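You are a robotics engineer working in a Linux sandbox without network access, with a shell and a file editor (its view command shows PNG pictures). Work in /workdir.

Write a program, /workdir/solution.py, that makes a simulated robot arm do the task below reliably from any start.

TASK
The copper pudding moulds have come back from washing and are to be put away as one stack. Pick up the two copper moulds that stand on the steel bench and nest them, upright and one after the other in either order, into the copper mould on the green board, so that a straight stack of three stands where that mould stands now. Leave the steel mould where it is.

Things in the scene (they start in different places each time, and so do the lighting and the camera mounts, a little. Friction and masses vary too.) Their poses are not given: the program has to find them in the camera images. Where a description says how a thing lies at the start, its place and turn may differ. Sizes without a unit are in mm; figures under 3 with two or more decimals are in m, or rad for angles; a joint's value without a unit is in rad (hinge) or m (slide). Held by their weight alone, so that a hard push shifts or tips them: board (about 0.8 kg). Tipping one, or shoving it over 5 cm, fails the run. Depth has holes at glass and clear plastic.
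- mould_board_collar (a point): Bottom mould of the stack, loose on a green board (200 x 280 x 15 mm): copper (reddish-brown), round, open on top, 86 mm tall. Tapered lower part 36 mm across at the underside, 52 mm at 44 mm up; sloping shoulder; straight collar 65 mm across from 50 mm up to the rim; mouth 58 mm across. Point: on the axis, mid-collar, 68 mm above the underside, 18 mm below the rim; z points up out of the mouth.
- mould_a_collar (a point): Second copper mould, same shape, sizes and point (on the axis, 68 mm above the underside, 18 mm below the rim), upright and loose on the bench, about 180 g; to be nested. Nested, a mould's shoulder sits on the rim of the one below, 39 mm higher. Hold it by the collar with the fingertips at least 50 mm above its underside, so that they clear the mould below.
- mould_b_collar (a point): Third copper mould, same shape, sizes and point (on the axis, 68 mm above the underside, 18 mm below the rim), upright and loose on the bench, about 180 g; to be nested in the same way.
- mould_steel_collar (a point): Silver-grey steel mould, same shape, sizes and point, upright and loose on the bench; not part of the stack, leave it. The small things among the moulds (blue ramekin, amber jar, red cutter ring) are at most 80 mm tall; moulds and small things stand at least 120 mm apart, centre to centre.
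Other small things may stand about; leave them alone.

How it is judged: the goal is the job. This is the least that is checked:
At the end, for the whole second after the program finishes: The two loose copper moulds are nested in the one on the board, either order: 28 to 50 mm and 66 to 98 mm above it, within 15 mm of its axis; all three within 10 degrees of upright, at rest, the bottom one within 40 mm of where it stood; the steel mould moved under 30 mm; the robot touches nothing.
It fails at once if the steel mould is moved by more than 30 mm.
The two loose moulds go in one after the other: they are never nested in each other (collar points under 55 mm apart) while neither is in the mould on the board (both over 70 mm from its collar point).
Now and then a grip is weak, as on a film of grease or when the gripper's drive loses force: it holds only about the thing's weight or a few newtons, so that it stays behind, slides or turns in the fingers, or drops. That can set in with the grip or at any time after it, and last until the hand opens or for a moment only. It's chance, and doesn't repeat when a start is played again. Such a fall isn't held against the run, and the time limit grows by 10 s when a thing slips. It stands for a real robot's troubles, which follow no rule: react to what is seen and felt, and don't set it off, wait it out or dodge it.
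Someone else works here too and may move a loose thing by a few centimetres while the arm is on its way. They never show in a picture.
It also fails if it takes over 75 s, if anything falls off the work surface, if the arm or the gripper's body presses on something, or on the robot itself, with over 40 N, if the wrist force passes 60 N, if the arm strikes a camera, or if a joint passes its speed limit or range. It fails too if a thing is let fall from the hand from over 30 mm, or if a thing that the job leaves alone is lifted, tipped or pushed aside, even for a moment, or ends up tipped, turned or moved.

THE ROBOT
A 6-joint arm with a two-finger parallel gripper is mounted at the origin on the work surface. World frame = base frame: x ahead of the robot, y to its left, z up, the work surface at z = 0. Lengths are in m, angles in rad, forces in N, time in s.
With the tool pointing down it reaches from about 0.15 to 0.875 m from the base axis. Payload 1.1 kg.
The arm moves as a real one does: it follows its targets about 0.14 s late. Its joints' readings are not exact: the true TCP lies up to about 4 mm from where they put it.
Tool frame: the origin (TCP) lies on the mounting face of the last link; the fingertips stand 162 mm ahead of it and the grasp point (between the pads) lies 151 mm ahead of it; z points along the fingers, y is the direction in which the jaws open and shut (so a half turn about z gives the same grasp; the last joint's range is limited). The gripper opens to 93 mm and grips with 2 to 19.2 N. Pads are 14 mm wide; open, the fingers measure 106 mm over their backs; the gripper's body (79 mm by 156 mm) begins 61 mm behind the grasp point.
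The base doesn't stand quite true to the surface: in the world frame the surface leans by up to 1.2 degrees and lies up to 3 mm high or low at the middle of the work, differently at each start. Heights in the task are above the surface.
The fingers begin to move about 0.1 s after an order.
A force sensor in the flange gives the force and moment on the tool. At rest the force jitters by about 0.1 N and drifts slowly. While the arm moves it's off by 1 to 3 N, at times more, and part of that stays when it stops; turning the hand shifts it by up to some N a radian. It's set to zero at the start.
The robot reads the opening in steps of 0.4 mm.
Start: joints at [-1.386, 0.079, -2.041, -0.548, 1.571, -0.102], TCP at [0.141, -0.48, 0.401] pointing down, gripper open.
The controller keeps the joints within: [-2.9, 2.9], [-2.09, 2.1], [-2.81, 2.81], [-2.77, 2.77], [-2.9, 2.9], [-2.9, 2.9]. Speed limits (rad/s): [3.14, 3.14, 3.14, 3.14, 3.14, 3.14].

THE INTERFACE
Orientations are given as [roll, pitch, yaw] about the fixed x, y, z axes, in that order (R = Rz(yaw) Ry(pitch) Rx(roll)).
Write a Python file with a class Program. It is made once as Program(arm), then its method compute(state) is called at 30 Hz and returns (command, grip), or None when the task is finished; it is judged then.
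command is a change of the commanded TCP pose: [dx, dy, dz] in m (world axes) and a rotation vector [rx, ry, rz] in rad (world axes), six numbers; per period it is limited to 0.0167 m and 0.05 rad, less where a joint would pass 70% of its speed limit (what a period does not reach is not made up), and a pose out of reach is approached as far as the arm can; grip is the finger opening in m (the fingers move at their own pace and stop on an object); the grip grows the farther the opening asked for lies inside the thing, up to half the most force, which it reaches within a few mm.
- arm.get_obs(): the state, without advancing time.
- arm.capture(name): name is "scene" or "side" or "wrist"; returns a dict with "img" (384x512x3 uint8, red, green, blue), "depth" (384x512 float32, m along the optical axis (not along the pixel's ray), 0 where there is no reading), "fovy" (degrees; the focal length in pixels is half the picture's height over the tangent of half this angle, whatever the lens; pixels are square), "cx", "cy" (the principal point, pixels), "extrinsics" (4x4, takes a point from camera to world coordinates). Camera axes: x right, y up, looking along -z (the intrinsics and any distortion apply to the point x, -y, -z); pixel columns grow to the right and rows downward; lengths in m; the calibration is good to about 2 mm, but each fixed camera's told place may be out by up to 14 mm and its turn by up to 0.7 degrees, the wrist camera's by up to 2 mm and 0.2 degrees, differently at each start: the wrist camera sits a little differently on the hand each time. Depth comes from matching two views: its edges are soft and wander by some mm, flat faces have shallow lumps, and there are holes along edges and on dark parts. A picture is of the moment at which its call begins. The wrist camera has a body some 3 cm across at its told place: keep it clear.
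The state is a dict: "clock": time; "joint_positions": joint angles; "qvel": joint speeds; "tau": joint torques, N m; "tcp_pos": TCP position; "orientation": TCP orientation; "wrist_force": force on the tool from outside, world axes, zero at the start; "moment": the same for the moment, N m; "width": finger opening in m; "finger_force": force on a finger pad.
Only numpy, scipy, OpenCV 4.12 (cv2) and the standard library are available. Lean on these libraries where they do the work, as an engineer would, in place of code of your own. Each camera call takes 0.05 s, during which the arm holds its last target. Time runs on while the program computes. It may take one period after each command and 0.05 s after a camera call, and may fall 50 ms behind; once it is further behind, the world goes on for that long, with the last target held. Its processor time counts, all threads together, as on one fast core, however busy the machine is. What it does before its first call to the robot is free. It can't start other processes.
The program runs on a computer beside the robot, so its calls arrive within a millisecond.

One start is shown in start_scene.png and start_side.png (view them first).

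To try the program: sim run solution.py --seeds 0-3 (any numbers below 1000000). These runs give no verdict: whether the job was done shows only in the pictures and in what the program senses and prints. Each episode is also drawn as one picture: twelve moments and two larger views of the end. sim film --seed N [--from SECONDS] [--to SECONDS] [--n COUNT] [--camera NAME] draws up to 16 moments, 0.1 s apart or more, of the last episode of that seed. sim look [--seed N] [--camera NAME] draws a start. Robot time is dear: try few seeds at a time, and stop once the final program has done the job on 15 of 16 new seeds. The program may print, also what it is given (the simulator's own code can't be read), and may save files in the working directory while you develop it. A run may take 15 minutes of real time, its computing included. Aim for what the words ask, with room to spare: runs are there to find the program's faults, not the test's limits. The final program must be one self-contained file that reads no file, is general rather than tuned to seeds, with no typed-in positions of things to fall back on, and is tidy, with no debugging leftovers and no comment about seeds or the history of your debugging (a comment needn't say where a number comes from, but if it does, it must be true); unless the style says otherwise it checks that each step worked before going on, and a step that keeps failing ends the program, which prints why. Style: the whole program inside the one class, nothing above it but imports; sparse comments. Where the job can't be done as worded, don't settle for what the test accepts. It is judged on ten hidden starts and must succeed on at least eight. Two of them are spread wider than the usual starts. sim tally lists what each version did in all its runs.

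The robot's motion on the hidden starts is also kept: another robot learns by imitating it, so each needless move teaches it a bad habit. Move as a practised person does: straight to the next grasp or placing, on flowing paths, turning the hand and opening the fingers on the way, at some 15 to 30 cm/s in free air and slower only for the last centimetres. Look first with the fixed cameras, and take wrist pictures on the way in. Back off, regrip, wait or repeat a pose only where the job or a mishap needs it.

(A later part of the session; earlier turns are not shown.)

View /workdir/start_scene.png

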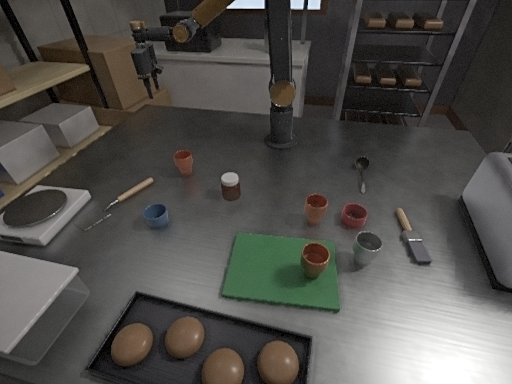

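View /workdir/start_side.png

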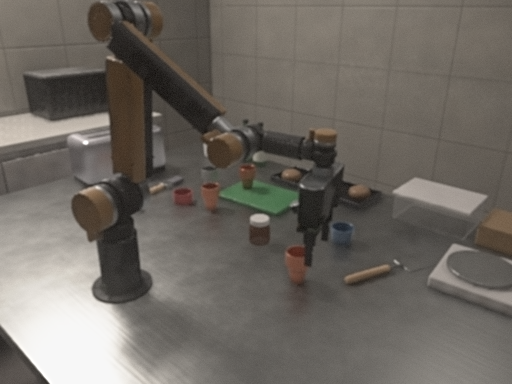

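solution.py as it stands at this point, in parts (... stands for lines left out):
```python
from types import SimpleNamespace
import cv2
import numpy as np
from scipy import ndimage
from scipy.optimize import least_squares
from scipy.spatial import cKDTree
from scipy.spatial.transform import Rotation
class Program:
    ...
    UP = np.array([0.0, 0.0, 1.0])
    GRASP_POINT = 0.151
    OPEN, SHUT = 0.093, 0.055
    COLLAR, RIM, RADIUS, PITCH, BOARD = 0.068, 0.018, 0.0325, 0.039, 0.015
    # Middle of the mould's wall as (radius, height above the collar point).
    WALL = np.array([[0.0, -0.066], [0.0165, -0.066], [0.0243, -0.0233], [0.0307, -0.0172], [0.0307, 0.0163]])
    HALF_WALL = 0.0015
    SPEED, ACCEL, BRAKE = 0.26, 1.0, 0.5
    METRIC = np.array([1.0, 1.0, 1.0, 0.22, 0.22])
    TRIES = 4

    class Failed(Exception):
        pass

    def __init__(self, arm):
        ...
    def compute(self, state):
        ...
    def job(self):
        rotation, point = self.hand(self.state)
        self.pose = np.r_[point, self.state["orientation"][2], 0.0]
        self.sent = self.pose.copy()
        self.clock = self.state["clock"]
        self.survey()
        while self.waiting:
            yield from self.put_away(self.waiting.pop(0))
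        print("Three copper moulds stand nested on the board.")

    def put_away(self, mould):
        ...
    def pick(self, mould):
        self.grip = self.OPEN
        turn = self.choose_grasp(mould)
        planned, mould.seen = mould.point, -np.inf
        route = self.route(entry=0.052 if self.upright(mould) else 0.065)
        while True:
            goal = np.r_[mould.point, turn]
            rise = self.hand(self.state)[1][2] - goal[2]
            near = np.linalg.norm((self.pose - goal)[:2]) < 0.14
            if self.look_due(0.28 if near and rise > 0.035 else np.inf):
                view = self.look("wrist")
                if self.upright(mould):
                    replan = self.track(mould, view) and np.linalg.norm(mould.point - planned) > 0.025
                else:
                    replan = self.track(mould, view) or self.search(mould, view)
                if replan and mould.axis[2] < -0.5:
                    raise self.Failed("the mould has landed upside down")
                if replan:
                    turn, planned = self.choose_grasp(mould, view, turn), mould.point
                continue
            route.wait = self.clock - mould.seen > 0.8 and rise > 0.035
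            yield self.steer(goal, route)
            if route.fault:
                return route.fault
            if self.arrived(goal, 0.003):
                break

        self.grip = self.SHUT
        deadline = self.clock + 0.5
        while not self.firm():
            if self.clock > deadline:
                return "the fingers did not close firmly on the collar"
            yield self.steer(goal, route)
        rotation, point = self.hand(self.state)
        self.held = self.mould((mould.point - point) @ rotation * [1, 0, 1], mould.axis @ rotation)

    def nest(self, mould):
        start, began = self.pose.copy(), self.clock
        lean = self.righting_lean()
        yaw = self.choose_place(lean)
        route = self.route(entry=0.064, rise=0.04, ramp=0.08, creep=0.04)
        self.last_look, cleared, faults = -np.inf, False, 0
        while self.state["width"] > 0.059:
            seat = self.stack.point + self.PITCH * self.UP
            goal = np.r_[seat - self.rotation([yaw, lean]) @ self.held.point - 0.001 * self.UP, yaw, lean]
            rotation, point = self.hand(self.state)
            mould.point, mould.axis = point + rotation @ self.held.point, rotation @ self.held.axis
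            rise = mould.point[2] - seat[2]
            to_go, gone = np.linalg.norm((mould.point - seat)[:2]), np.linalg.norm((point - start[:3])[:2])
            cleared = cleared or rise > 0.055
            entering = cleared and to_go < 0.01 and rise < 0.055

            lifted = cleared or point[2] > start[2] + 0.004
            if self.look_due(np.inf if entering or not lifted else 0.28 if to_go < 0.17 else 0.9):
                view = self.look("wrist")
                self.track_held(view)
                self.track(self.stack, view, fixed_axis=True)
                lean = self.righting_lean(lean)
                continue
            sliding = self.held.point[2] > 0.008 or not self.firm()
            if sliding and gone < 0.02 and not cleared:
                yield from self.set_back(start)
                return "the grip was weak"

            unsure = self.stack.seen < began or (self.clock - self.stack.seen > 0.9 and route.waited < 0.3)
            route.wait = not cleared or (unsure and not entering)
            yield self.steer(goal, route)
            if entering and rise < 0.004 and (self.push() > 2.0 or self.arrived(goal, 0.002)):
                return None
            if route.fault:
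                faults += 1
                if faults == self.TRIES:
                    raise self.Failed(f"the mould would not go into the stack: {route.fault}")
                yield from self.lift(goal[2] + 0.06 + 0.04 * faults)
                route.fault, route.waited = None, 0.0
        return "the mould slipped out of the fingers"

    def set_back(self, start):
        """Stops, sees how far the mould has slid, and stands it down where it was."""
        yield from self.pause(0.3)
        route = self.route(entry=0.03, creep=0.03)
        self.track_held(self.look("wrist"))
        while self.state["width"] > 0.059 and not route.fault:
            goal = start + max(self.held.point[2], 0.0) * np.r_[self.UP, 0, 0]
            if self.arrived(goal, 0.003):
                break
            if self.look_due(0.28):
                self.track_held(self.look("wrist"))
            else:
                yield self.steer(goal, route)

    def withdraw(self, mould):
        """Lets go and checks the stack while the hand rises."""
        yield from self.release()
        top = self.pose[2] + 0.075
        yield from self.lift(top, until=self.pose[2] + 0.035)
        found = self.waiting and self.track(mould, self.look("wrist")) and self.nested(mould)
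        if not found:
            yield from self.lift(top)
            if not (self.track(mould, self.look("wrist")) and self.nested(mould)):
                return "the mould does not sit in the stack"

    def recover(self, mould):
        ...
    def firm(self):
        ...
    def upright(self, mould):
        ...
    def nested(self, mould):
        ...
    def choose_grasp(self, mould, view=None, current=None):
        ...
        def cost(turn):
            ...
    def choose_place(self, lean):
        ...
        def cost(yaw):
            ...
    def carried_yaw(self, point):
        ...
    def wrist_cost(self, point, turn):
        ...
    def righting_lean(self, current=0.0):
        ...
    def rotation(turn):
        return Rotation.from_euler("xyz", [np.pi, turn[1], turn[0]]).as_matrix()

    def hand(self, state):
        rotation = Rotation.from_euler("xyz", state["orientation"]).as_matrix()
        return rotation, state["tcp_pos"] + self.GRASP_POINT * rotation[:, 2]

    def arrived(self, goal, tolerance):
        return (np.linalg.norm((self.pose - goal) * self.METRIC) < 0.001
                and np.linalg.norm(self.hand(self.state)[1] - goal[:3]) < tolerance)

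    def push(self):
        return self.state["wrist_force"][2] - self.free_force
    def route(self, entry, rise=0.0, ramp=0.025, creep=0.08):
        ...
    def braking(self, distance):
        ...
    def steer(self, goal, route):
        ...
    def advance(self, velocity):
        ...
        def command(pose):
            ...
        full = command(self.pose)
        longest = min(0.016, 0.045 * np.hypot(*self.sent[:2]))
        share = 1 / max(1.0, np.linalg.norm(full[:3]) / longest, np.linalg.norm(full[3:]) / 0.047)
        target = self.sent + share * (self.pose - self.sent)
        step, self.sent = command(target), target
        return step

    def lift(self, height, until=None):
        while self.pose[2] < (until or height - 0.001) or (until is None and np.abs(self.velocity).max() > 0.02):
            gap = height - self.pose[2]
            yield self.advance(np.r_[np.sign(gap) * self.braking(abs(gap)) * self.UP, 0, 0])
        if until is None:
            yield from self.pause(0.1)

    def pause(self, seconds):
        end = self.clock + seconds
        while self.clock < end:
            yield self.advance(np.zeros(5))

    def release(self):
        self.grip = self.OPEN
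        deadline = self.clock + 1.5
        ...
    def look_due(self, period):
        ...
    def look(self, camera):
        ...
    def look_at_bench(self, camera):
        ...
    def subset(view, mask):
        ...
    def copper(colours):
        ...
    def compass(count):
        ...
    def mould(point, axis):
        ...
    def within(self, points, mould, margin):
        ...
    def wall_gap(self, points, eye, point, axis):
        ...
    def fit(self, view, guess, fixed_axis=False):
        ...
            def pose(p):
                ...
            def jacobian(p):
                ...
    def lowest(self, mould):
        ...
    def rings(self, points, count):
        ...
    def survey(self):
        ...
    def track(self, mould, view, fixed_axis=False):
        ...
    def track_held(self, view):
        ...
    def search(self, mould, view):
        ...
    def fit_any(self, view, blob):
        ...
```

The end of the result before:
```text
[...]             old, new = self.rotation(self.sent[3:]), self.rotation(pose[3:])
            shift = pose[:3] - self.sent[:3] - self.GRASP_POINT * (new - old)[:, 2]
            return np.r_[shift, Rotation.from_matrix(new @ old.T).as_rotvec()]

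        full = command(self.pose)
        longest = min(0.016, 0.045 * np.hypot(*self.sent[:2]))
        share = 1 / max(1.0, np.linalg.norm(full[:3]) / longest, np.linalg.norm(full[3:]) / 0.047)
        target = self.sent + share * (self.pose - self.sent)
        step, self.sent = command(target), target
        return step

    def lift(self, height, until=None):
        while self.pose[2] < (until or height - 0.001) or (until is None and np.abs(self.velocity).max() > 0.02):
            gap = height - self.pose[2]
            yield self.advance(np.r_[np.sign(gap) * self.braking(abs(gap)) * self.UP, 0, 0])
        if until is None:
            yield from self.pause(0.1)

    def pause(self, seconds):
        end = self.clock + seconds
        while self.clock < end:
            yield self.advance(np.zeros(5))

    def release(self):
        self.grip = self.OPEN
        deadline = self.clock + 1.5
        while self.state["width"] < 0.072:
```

```bash
cd /workdir; python3 - <<'E'
s=open('solution.py').read()
def rep(a,b):
    global s
    assert s.count(a)==1,(s.count(a),a)
    s=s.replace(a,b)
def between(a,b,new):
    global s
    i=s.index(a);j=s.index(b,i);s=s[:i]+new+s[j:]
between("    def set_back(","    def withdraw(",'''    def set_back(self, start):
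        """Stops, sees how far the mould has slid, and lowers it to where it stood if it has left there."""
        yield from self.pause(0.3)
        route = self.route(entry=0.03, creep=0.03)
        self.track_held(self.look("wrist"))
        while self.state["width"] > 0.059 and not route.fault:
            goal = start + max(self.held.point[2], 0.0) * np.r_[self.UP, 0, 0]
            if self.pose[2] - goal[2] < 0.004 or (self.held.point[2] > 0.024 and self.pose[2] - goal[2] < 0.02):
                break
            if self.look_due(0.28):
                self.track_held(self.look("wrist"))
            else:
                yield self.steer(goal, route)

''')
rep('''        rotation, point = self.hand(self.state)
        self.pose = np.r_[point, self.state''','''        self.pose = np.r_[self.hand(self.state)[1], self.state''')
between("    def arrived(","    def push(",'''    def arrived(self, goal, route, tolerance):
        """The tolerance widens a little once the arm has had time to settle."""
        error = np.linalg.norm(self.hand(self.state)[1] - goal[:3])
        return route.settled > 0 and error < tolerance + 0.01 * min(route.settled, 0.3)

''')
rep("self.arrived(goal, 0.003)","self.arrived(goal, route, 0.002)")
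rep("rise < 0.004 and (self.push() > 2.0 or self.arrived(goal, 0.002))","rise < 0.007 and (self.push() > 2.5 or self.arrived(goal, route, 0.001))")
between("    def lift(","    def pause(",'''    def lift(self, height, until=None):
        """Rises to a height and stops there, or returns still moving as it passes `until`."""
        while self.pose[2] < height - 0.001 or np.abs(self.velocity).max() > 0.02:
            if until is not None and self.pose[2] > until:
                return
            gap = height - self.pose[2]
            yield self.advance(np.r_[np.sign(gap) * self.braking(abs(gap)) * self.UP, 0, 0])
        yield from self.pause(0.1)

''')
rep('''    METRIC = np.array''','''    # Turns count as this many metres per radian, so that the hand turns while it travels.
    METRIC = np.array''')
open('solution.py','w').write(s)
E
(cat solution.py dbg_tail.py inj_tail.py; echo 'DELAY={1:(0.05,.6),3:(.3,.1)}') > inj.py; sim run inj.py --seeds 5-6; sed -n 370,600p solution.py
```

```text
seed 5: ran (19.62 s, 0.14 s of it while the program computed)
  peaks (forces smoothed over 0.04 s; joint_speed as a share of its limit): {'wrist_N': 3.29, 'joint_speed': 0.25}
  printed:
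      0.0 grasp [ 0.468 -0.356  0.068] [0. 0. 1.] [-0.65  0.  ]
      1.0 jump [-0.008  0.008 -0.009] hand off [-0.107 -0.051  0.179]
      3.2 held True [-0.0046  0.0003  0.0346] [ 0.05  0.   -1.  ]
    3.2 s: the grip was weak
      4.1 check [-0.1303 -0.2998 -0.0234] [ 0.005 -0.015  1.   ]
      4.1 grasp [ 0.458 -0.347  0.06 ] [ 0.   -0.01  1.  ] [-0.65  0.  ]
      8.8 check [ 0.001  -0.0007  0.0396] [ 0.017 -0.009  1.   ]
      8.8 check [ 0.001  -0.0007  0.0396] [ 0.017 -0.009  1.   ]
      8.8 grasp [ 0.549 -0.183  0.068] [0. 0. 1.] [-0.32  0.  ]
      11.6 held True [-0.0014  0.0006  0.0158] [ 0.02 -0.01 -1.  ]
    12.6 s: the grip was weak
      13.5 search 0.0015 True [ 0.54  -0.18   0.063] [ 0.   -0.01  1.  ]
      13.7 check [-0.0452 -0.1361 -0.0566] [ 0.    -0.008  1.   ]
      13.7 grasp [ 0.54  -0.18   0.062] [ 0.   -0.01  1.  ] [-0.32  0.  ]
      18.2 check [ 0.0011 -0.0005  0.0393] [ 0.009 -0.01   1.   ]
      18.2 check [ 0.0011 -0.0005  0.0393] [ 0.009 -0.01   1.   ]
    Three copper moulds stand nested on the board.
    log 74798
seed 6: ran (23.37 s)
  peaks (forces smoothed over 0.04 s; joint_speed as a share of its limit): {'wrist_N': 3.18, 'joint_speed': 0.47}
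  printed:
      0.0 grasp [ 0.429 -0.038  0.068] [0. 0. 1.] [-0.09  0.  ]
      4.1 held True [-0.0031  0.      0.022 ] [ 0.11 -0.02 -0.99]
    4.4 s: the grip was weak
      5.5 check [-0.3002  0.0148 -0.0107] [ 0.022 -0.005  1.   ]
      5.5 grasp [ 0.421 -0.038  0.072] [ 0.02 -0.    1.  ] [-0.09  0.  ]
      9.9 check [0.0017 0.0002 0.0394] [ 0.027 -0.     1.   ]
      9.9 check [0.0017 0.0002 0.0394] [ 0.027 -0.     1.   ]
      9.9 grasp [0.487 0.318 0.068] [0. 0. 1.] [0.58 0.  ]
      13.8 held False [0.     0.0005 0.0008] [ 0.02  0.01 -1.  ]
    13.8 s: the grip was weak
      14.1 search 0.0015 True [0.391 0.356 0.041] [-0.85  0.45  0.27]
      14.3 check [-0.3253  0.4117 -0.0804] [-0.853  0.446  0.272]
      14.3 grasp [0.391 0.356 0.041] [-0.85  0.45  0.27] [-0.48 -0.52]
      14.7 grasp [0.391 0.355 0.041] [-0.86  0.44  0.28] [-0.47 -0.52]
      15.0 grasp [0.391 0.355 0.041] [-0.85  0.45  0.28] [-0.48 -0.52]
      15.4 grasp [0.39  0.355 0.041] [-0.86  0.43  0.28] [-0.47 -0.52]
      15.7 grasp [0.39  0.356 0.041] [-0.86  0.44  0.27] [-0.47 -0.52]
      16.1 grasp [0.39  0.356 0.041] [-0.86  0.43  0.28] [-0.47 -0.52]
      22.0 check [ 0.0001 -0.0004  0.0388] [-0.002 -0.003  1.   ]
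      22.0 check [ 0.0001 -0.0004  0.0388] [-0.002 -0.003  1.   ]
    Three copper moulds stand nested on the board.
    log 71600
seed 5 drawn, picture: /workdir/pics/film_44_5.png
seed 6 drawn, picture: /workdir/pics/film_44_6.png
2 run
    def release(self):
        self.grip = self.OPEN
        deadline = self.clock + 1.5
        while self.state["width"] < 0.072:
            if self.clock > deadline:
                raise self.Failed("the fingers do not open")
            yield self.advance(np.zeros(5))

    # Seeing

    def look_due(self, period):
        """The target is held during a picture, so the command before it runs ahead by half that time."""
        due = self.lead > 0
        self.lead = 0.025 if not due and self.clock - self.last_look > period else 0.0
        return due

    def look(self, camera):
        """World points and their colours, without the robot's own hand."""
        state = self.arm.get_obs()
        shot = self.arm.capture(camera)
        self.last_look, self.lead = self.clock, 0.0
        # Soft edges trail points through the air behind each outline; a pixel just behind a neighbour is dropped.
        depth = np.where(shot["depth"] > 0, shot["depth"], np.float32(99))
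        solid = (depth < 2.0) & (depth - cv2.erode(depth, np.ones((3, 3))) < 0.003 + 0.014 * depth)
        stride = 2 if camera == "wrist" else 1
        rows, cols = np.nonzero(solid[::stride, ::stride])
        rows, cols = rows * stride, cols * stride
        focal = depth.shape[0] / 2 / np.tan(np.radians(shot["fovy"]) / 2)
        rays = np.c_[(cols - shot["cx"]) / focal, (shot["cy"] - rows) / focal, -np.ones(len(rows))]
        eye = shot["extrinsics"][:3, 3]
        points = (rays * depth[rows, cols, None]) @ shot["extrinsics"][:3, :3].T + eye
        rotation, point = self.hand(state)
        x, y, z = ((points - point) @ rotation).T
        fingers = (np.abs(x) < 0.016) & (np.abs(np.abs(y) - state["width"] / 2 - 0.009) < 0.011) & (z < 0.016)
        body = (np.abs(x) < 0.06) & (np.abs(y) < 0.09) & (z < -0.04)
        keep = ~fingers & ~body & (points[:, 2] > -0.06) & (np.hypot(points[:, 0], points[:, 1]) < 0.95)
        noise, slack = (0.0015, 0.005) if camera == "wrist" else (0.003, 0.025)
        return SimpleNamespace(points=points[keep], colours=shot["img"][rows[keep], cols[keep]], eye=eye,
                               rotation=rotation, point=point, noise=noise, slack=slack)

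    def look_at_bench(self, camera):
        """A fixed camera's view, with heights counted from the bench."""
        view = self.look(camera)
        x, y, z = view.points.T
        flat = view.points[(np.abs(z) < 0.05) & (x > 0.1) & (np.abs(y) < 0.55)][::40]
        terms = np.c_[flat[:, :2], np.ones(len(flat))]
        plane = least_squares(lambda p: terms @ p - flat[:, 2], [0, 0, np.median(flat[:, 2])], lambda p: terms,
                              loss="cauchy", f_scale=0.002).x
        view.points[:, 2] -= view.points[:, :2] @ plane[:2] + plane[2]
        return self.subset(view, (z > 0.006) & (z < 0.25) & (x > -0.1) & (np.hypot(x, y) > 0.13))

    @staticmethod
    def subset(view, mask):
        return SimpleNamespace(**{**vars(view), "points": view.points[mask], "colours": view.colours[mask]})

    @staticmethod
    def copper(colours):
        hue, saturation, _ = cv2.cvtColor(colours[None], cv2.COLOR_RGB2HSV)[0].T
        return (saturation > 45) & ((hue < 18) | (hue > 177))

    @staticmethod
    def compass(count):
        angles = np.linspace(0, 2 * np.pi, count, endpoint=False)
        return np.c_[np.cos(angles), np.sin(angles), np.zeros(count)]

    @staticmethod
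    def mould(point, axis):
        return SimpleNamespace(point=np.array(point), axis=np.array(axis), seen=-np.inf,
                               support=0, quality=0.0, arc=0, copper=0.0)

    def within(self, points, mould, margin):
        offsets = points - mould.point
        along = offsets @ mould.axis
        return ((np.einsum("ij,ij->i", offsets, offsets) - along ** 2 < (self.RADIUS + margin) ** 2)
                & (along < self.RIM + margin) & (along > -self.COLLAR - margin))

    def wall_gap(self, points, eye, point, axis):
        """Each point's distance from the face of the wall that is turned to the camera, and the normal there."""
        offsets = points - point
        along = offsets @ axis
        outward = offsets - along[:, None] * axis
        radius = np.linalg.norm(outward, axis=1) + 1e-9
        runs = np.diff(self.WALL, axis=0)
        gaps = np.c_[radius, along][:, None] - self.WALL[:-1]
        gaps -= np.clip((gaps * runs).sum(2) / (runs ** 2).sum(1), 0, 1)[..., None] * runs
        gaps = gaps[np.arange(len(points)), (gaps ** 2).sum(2).argmin(1)]
        gap = np.linalg.norm(gaps, axis=1) + 1e-9
        normals = (outward * (gaps[:, 0] / radius)[:, None] + gaps[:, 1:] * axis) / gap[:, None]
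        facing = np.sign((normals * (eye - points)).sum(1))
        return gap * facing - self.HALF_WALL, normals * facing[:, None]

    def fit(self, view, guess, fixed_axis=False):
        """Fits the mould's shape to the points round a guess, and rates the result."""
        mould = self.mould(guess.point, guess.axis)
        for margin, scale in ((0.014, 2.5 * view.noise), (0.007, view.noise)):
            inside = self.within(view.points, mould, margin) & (view.points[:, 2] > self.lowest(mould))
            if self.upright(guess):
                # Leave out the collar of a mould below.
                offsets = view.points - mould.point
                inside &= (offsets[:, 2] > -0.02) | (np.hypot(offsets[:, 0], offsets[:, 1]) < 0.028)
            if inside.sum() < 60:
                return mould
            stride = inside.sum() // 300 + 1
            points, origin, axis = view.points[inside][::stride], mould.point, mould.axis
            sways = np.linalg.svd(axis[None])[2][1:] * (not fixed_axis)

            def pose(p):
                tilted = axis + p[3:] @ sways
                return origin + p[:3], tilted / np.linalg.norm(tilted)

            def jacobian(p):
                point, tilted = pose(p)
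                normals = self.wall_gap(points, view.eye, point, tilted)[1]
                return -np.c_[normals, np.cross(points - point, normals) @ np.cross(tilted, sways).T]

            result = least_squares(lambda p: self.wall_gap(points, view.eye, *pose(p))[0], np.zeros(5), jacobian,
                                   loss="cauchy", f_scale=scale, x_scale=[0.005] * 3 + [0.15] * 2, max_nfev=8,
                                   ftol=1e-3)
            mould.point, mould.axis = pose(result.x)
        good = np.abs(result.fun) < 1.5 * view.noise
        collar = points[good & ((points - mould.point) @ mould.axis > -0.015)] - mould.point
        sectors = np.arctan2(*(collar @ np.linalg.svd(mould.axis[None])[2][1:].T).T) // (np.pi / 8)
        mould.support = good.sum() * stride
        mould.arc = len(np.unique(sectors))
        mould.quality = good.mean() * (mould.arc >= 6 or mould.support > 1500)
        mould.copper = self.copper(view.colours[inside][::stride])[good].mean() if good.any() else 0.0
        return mould

    def lowest(self, mould):
        """The height below which points belong to what the mould rests on."""
        tilt = np.sqrt(max(1 - mould.axis[2] ** 2, 0))
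        ends = np.array([-self.COLLAR, -self.RIM, self.RIM]) * mould.axis[2]
        return mould.point[2] + (ends - np.array([0.018, self.RADIUS, self.RADIUS]) * tilt).min() + 0.012

    def rings(self, points, count):
        """Guesses for upright moulds, best first: where the points, seen from above, form a collar-sized ring."""
        if len(points) < 40:
            return
        corner = points[:, :2].min(0) - 0.04
        cells = np.rint((points[:, :2] - corner) / 0.003).astype(int)
        grid = np.zeros(cells.max(0) + 14, np.float32)
        np.add.at(grid, tuple(cells.T), 1)
        votes = cv2.filter2D(np.sqrt(grid), -1, self.ring, borderType=cv2.BORDER_CONSTANT)
        for _ in range(count):
            cell = np.unravel_index(votes.argmax(), votes.shape)
            if votes[cell] < 25:
                return
            cv2.circle(votes, (int(cell[1]), int(cell[0])), 16, 0, -1)
            centre = corner + 0.003 * np.array(cell)
            on_ring = np.abs(np.linalg.norm(points[:, :2] - centre, axis=1) - 0.0305) < 0.006
            yield self.mould(np.r_[centre, np.percentile(points[on_ring, 2], 95) - self.RIM], self.UP)

    def survey(self):
        """Finds the mould on the board and the two loose ones, which it orders for the shorter way."""
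        for camera in ("scene", "side", "scene"):
            view = self.look_at_bench(camera)
            height = view.points[:, 2]
            collars = view.points[self.copper(view.colours) & (height > 0.055) & (height < 0.11)]
            moulds = [self.fit(view, guess, fixed_axis=True) for guess in self.rings(collars, 5)]
            moulds = [m for m in moulds if m.quality > 0.5 and m.copper > 0.25 and m.point[2] > self.COLLAR - 0.012]
            red, green, blue = view.colours.astype(float).T
            board = view.points[(green > 1.2 * red) & (green > 1.1 * blue) & (height < 0.025), :2]
            if len(moulds) < 3 or len(board) < 200:
                continue
            outline = cv2.convexHull(board.astype(np.float32))
            self.stack = max(moulds, key=lambda m: min(cv2.pointPolygonTest(outline, tuple(m.point[:2]), True), 0.02)
                             + m.point[2])
            loose = sorted((m for m in moulds if m is not self.stack), key=lambda m: -m.quality * m.copper)[:2]
            self.clutter = view.points[height > 0.03]
            for mould in loose + [self.stack]:
                self.clutter = self.clutter[~self.within(self.clutter, mould, 0.015)]
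                mould.point[2] = self.COLLAR + self.BOARD * (mould is self.stack)
                mould.arc = 0
            self.waiting = sorted(loose, key=lambda m: np.linalg.norm(m.point - self.pose[:3])
                                  - np.linalg.norm(m.point - self.stack.point))
            return
        raise self.Failed("the green board and three copper moulds are not all to be seen")

    def track(self, mould, view, fixed_axis=False):
        """Updates a mould from a wrist picture; it may have been moved by some centimetres."""
        view = self.subset(view, np.abs(view.points - mould.point).max(1) < 0.115)
        guesses = [mould]
        if self.upright(mould):
            rise = view.points[:, 2] - mould.point[2]
            guesses = sorted(self.rings(view.points[(rise > -0.015) & (rise < 0.035)], 2),
                             key=lambda guess: np.linalg.norm(guess.point - mould.point))
        others = [m.point for m in self.waiting + [self.stack] if m is not mould]
        for guess in guesses:
            reach = min([0.08] + [np.linalg.norm(guess.point - other) for other in others])
            if np.linalg.norm(guess.point - mould.point) > reach:
                continue
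            found = self.fit(view, guess, fixed_axis)
            if found.quality > 0.65 and found.copper > 0.2 and abs(found.point[2] - mould.point[2]) < 0.025:
                # A short stretch of collar tells little of the height.
                if found.arc < min(mould.arc, 10):
                    found.point[2] = mould.point[2]
                mould.point, mould.axis, mould.seen = found.point, found.axis, self.clock
                mould.arc = max(mould.arc, found.arc)
                return True
        return False

    def track_held(self, view):
        """Updates how the mould sits in the fingers, and takes its points out of the view."""
        guess = self.mould(view.point + view.rotation @ self.held.point, view.rotation @ self.held.axis)
        found = self.fit(self.subset(view, self.within(view.points, guess, 0.03)), guess)
        if found.quality > 0.65:
            self.held = self.mould((found.point - view.point) @ view.rotation, found.axis @ view.rotation)
            guess = found
        keep = ~self.within(view.points, guess, 0.005)
        view.points, view.colours = view.points[keep], view.colours[keep]

    def search(self, mould, view):
        """Looks for a dropped mould, in any attitude, among the copper-coloured things not accounted for."""
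        free = (view.points[:, 2] > 0.012) & (view.points[:, 2] < 0.2)
        for known in self.waiting + [self.stack]:
            free[free] = ~self.within(view.points[free], known, view.slack)
        view = self.subset(view, free)
        points = view.points[self.copper(view.colours) & (view.points[:, 2] > 0.035)] if free.any() else []
        if len(points) < 60:
            return False
        cells = ((points[:, :2] - points[:, :2].min(0)) / 0.008).astype(int)
        grid = np.zeros(cells.max(0) + 1, bool)
        grid[tuple(cells.T)] = True
        labels = ndimage.label(grid, np.ones((3, 3)))[0][tuple(cells.T)]
        blobs = [points[labels == label] for label in np.flatnonzero(np.bincount(labels) >= 60)]
        blobs = [blob for blob in blobs if blob[:, 2].max() > 0.052]
        for blob in sorted(blobs, key=lambda b: np.linalg.norm((b.mean(0) - mould.point)[:2]))[:3]:
            found = self.fit_any(view, blob)
            if found.quality > 0.7 and found.copper > 0.2:
                mould.point, mould.axis, mould.arc = found.point, found.axis, 0
                return True
```

```bash
cd /workdir; sim run solution.py --seeds 100-107
```

```text
seed 100: ran (15.45 s, 0.05 s of it while the program computed)
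  peaks (forces smoothed over 0.04 s; joint_speed as a share of its limit): {'wrist_N': 3.48, 'joint_speed': 0.24}
  printed:
    Three copper moulds stand nested on the board.
seed 101: ran (15.67 s, 0.07 s of it while the program computed)
  peaks (forces smoothed over 0.04 s; joint_speed as a share of its limit): {'wrist_N': 3.33, 'joint_speed': 0.29}
  printed:
    Three copper moulds stand nested on the board.
seed 102: ran (14.17 s, 0.06 s of it while the program computed)
  peaks (forces smoothed over 0.04 s; joint_speed as a share of its limit): {'wrist_N': 3.38, 'joint_speed': 0.29}; upsets: ['mould_a was moved 26 mm at 7.2 s']
  printed:
    Three copper moulds stand nested on the board.
seed 103: ran (13.83 s, 0.05 s of it while the program computed)
  peaks (forces smoothed over 0.04 s; joint_speed as a share of its limit): {'wrist_N': 3.06, 'joint_speed': 0.32}; upsets: ['mould_a was moved 18 mm at 1.5 s']
  printed:
    Three copper moulds stand nested on the board.
seed 104: ran (14.12 s)
  peaks (forces smoothed over 0.04 s; joint_speed as a share of its limit): {'wrist_N': 3.64, 'joint_speed': 0.31}
  printed:
    Three copper moulds stand nested on the board.
seed 105: ran (15.55 s)
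  peaks (forces smoothed over 0.04 s; joint_speed as a share of its limit): {'wrist_N': 3.53, 'joint_speed': 0.22}; upsets: ['mould_a was moved 29 mm at 4.0 s']
  printed:
    Three copper moulds stand nested on the board.
seed 106: ran (14.07 s)
  peaks (forces smoothed over 0.04 s; joint_speed as a share of its limit): {'wrist_N': 3.33, 'joint_speed': 0.34}
  printed:
    Three copper moulds stand nested on the board.
seed 107: ran (15.23 s)
  peaks (forces smoothed over 0.04 s; joint_speed as a share of its limit): {'wrist_N': 3.3, 'joint_speed': 0.31}
  printed:
    Three copper moulds stand nested on the board.
seed 100 drawn, picture: /workdir/pics/film_52_100.png
seed 101 drawn, picture: /workdir/pics/film_52_101.png
seed 102 drawn, picture: /workdir/pics/film_52_102.png
seed 103 drawn, picture: /workdir/pics/film_52_103.png
seed 104 drawn, picture: /workdir/pics/film_52_104.png
seed 105 drawn, picture: /workdir/pics/film_52_105.png
seed 106 drawn, picture: /workdir/pics/film_52_106.png
seed 107 drawn, picture: /workdir/pics/film_52_107.png
8 run
```

```bash
cd /workdir; sim run solution.py --seeds 108-115 | grep -v drawn; python3 - <<'E'
import cv2,glob,numpy as np
T=[];U=[]
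for s in range(100,116):
    im=cv2.imread(glob.glob(f'pics/film_*_{s}.png')[0])
    t=im[675+110:675+330,600+130:600+500].copy();cv2.putText(t,str(s),(5,25),0,.8,(0,255,255),2);T.append(cv2.resize(t,None,fx=1.3,fy=1.3))
    U.append(cv2.resize(np.vstack([im[75:195,30:290],im[450+75:450+195,930:1190]]),None,fx=1.8,fy=1.8))
cv2.imwrite('pics/ends.png',np.vstack([np.hstack(T[i:i+4]) for i in range(0,16,4)]))
cv2.imwrite('pics/ba.png',np.vstack([np.hstack(U[i:i+4]) for i in range(0,16,4)]))
E
sim tally
```

View /workdir/pics/ends.png

View /workdir/pics/ba.png

```text
seed 108: ran (14.65 s)
  peaks (forces smoothed over 0.04 s; joint_speed as a share of its limit): {'wrist_N': 3.23, 'joint_speed': 0.24}; upsets: ['mould_a was moved 27 mm at 7.8 s']
  printed:
    Three copper moulds stand nested on the board.
seed 109: ran (14.17 s)
  peaks (forces smoothed over 0.04 s; joint_speed as a share of its limit): {'wrist_N': 3.54, 'joint_speed': 0.24}
  printed:
    Three copper moulds stand nested on the board.
seed 110: ran (13.72 s)
  peaks (forces smoothed over 0.04 s; joint_speed as a share of its limit): {'wrist_N': 3.67, 'joint_speed': 0.35}
  printed:
    Three copper moulds stand nested on the board.
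seed 111: ran (14.03 s)
  peaks (forces smoothed over 0.04 s; joint_speed as a share of its limit): {'wrist_N': 3.24, 'joint_speed': 0.32}
  printed:
    Three copper moulds stand nested on the board.
seed 112: ran (15.73 s)
  peaks (forces smoothed over 0.04 s; joint_speed as a share of its limit): {'wrist_N': 3.41, 'joint_speed': 0.34}
  printed:
    Three copper moulds stand nested on the board.
seed 113: ran (14.13 s)
  peaks (forces smoothed over 0.04 s; joint_speed as a share of its limit): {'wrist_N': 3.16, 'joint_speed': 0.32}
  printed:
    Three copper moulds stand nested on the board.
seed 114: ran (15.37 s)
  peaks (forces smoothed over 0.04 s; joint_speed as a share of its limit): {'wrist_N': 3.51, 'joint_speed': 0.29}
  printed:
    Three copper moulds stand nested on the board.
seed 115: ran (13.58 s)
  peaks (forces smoothed over 0.04 s; joint_speed as a share of its limit): {'wrist_N': 3.37, 'joint_speed': 0.28}
  printed:
    Three copper moulds stand nested on the board.
8 run
version 1, probe.py: 6 runs, on seeds 0-5; peak wrist force 0 N, highest fall 0 mm, largest shift of a thing to be left alone 0 mm
version 2, probe2.py: 1 runs, on seeds 0; peak wrist force 13 N, highest fall 0 mm, largest shift of a thing to be left alone 0 mm
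version 3, dbg.py: 3 runs, on seeds 0-2; peak wrist force 10 N, highest fall 0 mm, largest shift of a thing to be left alone 0 mm
version 4, dbg.py: 6 runs, on seeds 3-8; peak wrist force 3 N, highest fall 0 mm, largest shift of a thing to be left alone 0 mm
version 5, inj.py: 2 runs, on seeds 0-1; peak wrist force 16 N, highest fall 105 mm, largest shift of a thing to be left alone 19 mm
version 6, inj.py: 2 runs, on seeds 0-1; peak wrist force 19 N, highest fall 105 mm, largest shift of a thing to be left alone 0 mm
version 7, probe.py: 20 runs, on seeds 20-39; peak wrist force 0 N, highest fall 0 mm, largest shift of a thing to be left alone 0 mm
version 8, inj.py: 2 runs, on seeds 4-5; peak wrist force 29 N, highest fall 117 mm, largest shift of a thing to be left alone 0 mm
version 9, inj.py: 2 runs, on seeds 5-6; peak wrist force 3 N, highest fall 24 mm, largest shift of a thing to be left alone 0 mm
version 10, solution.py as it stands: 16 runs, on seeds 100-115; peak wrist force 4 N, highest fall 0 mm, largest shift of a thing to be left alone 0 mm
```

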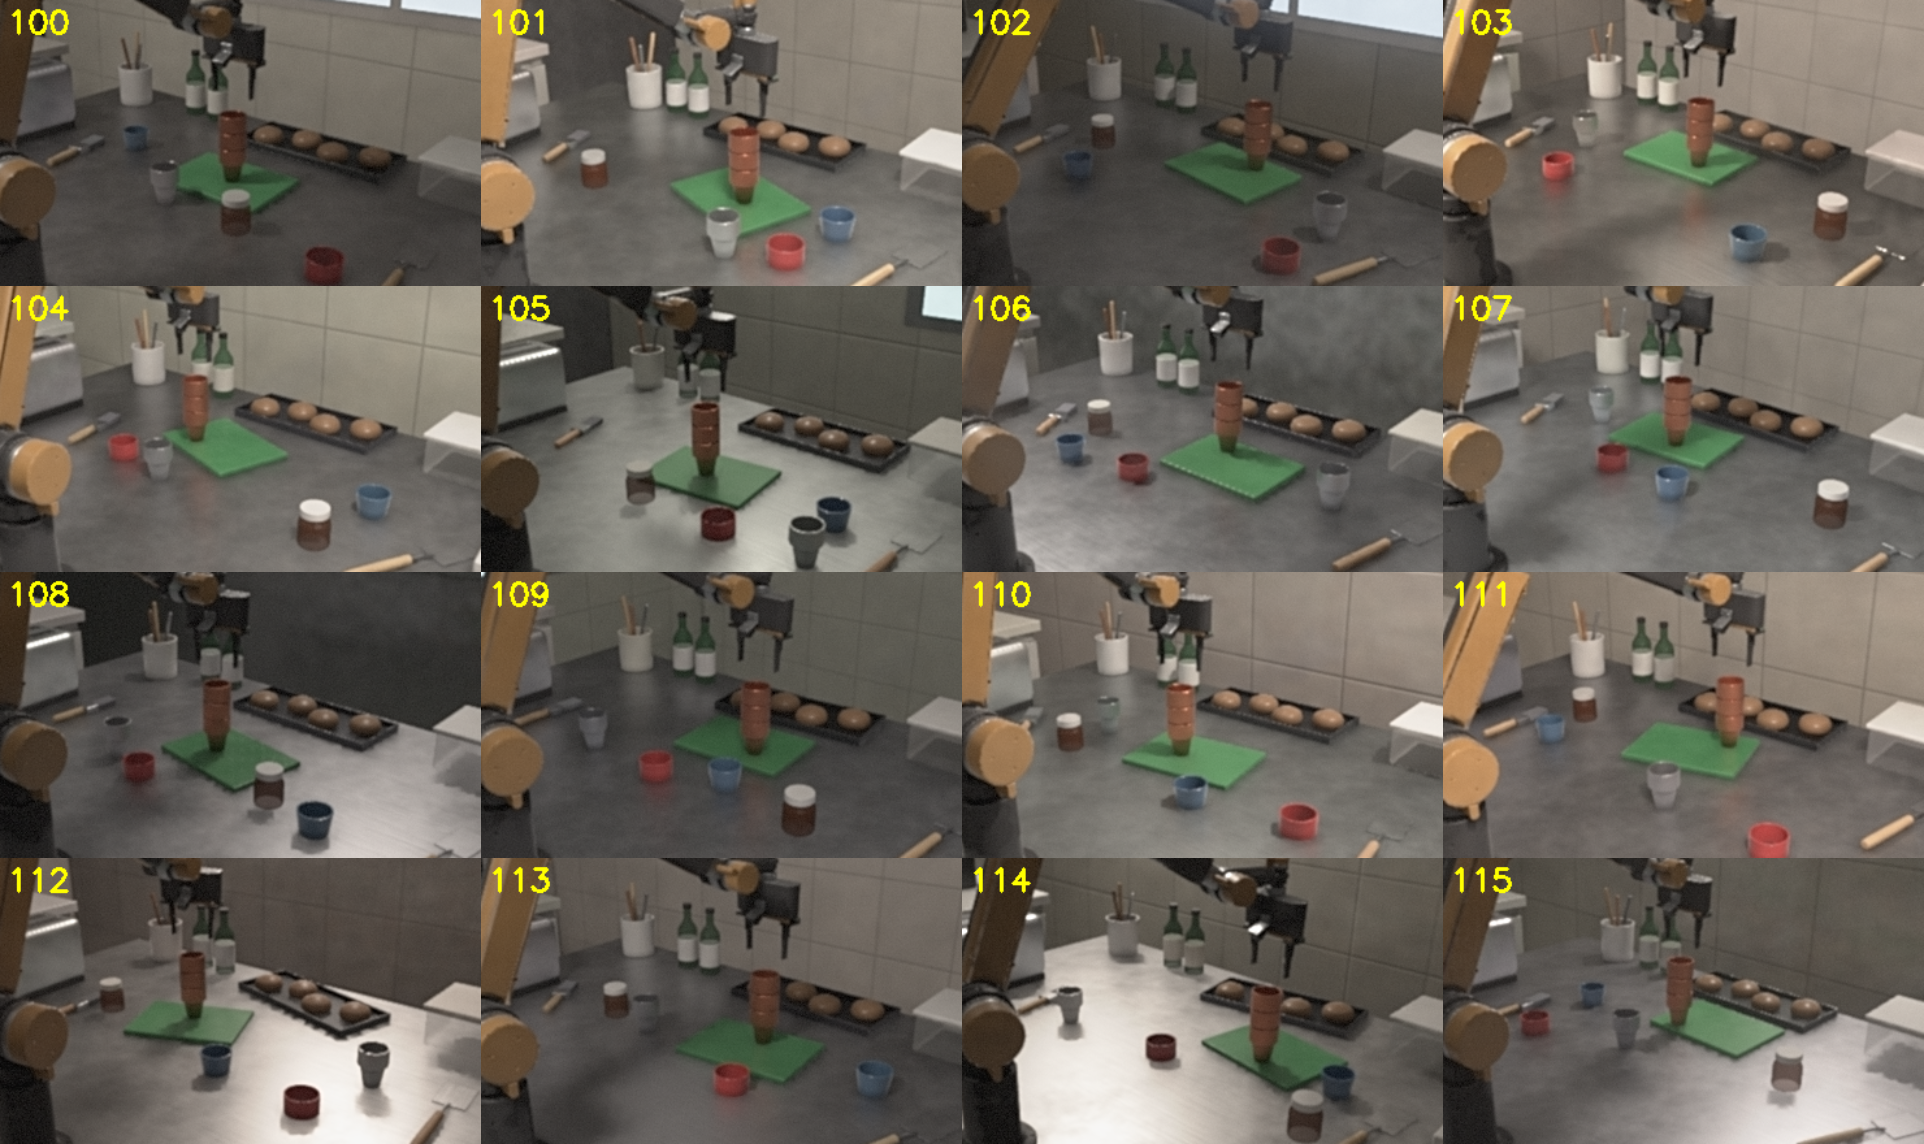

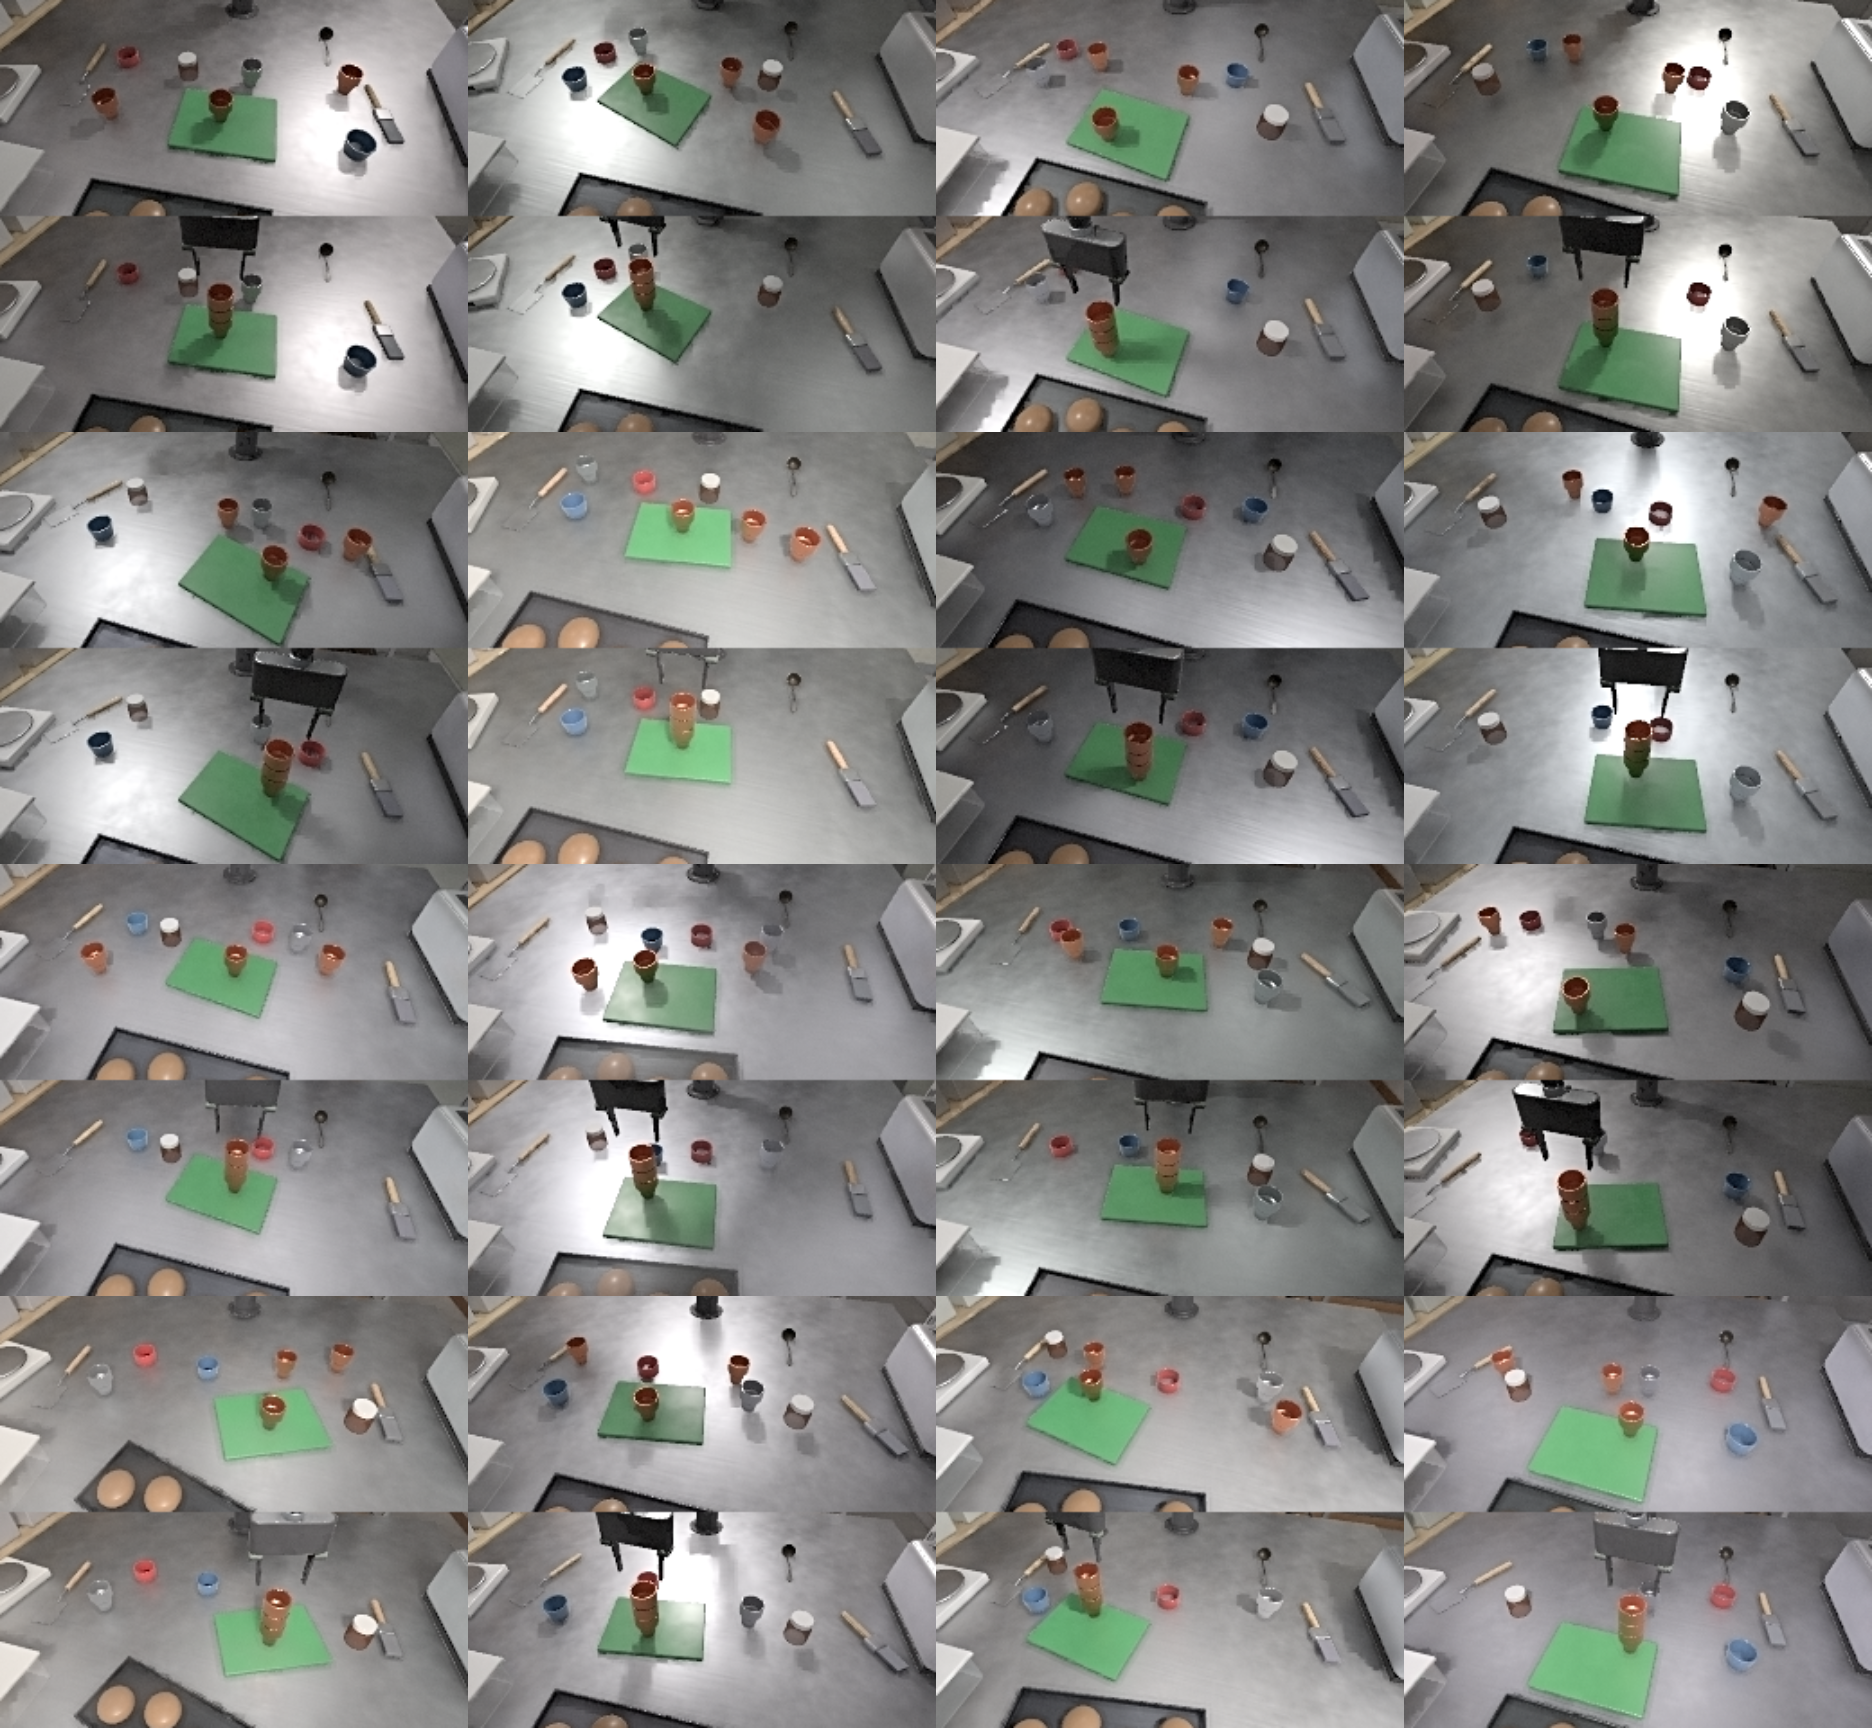

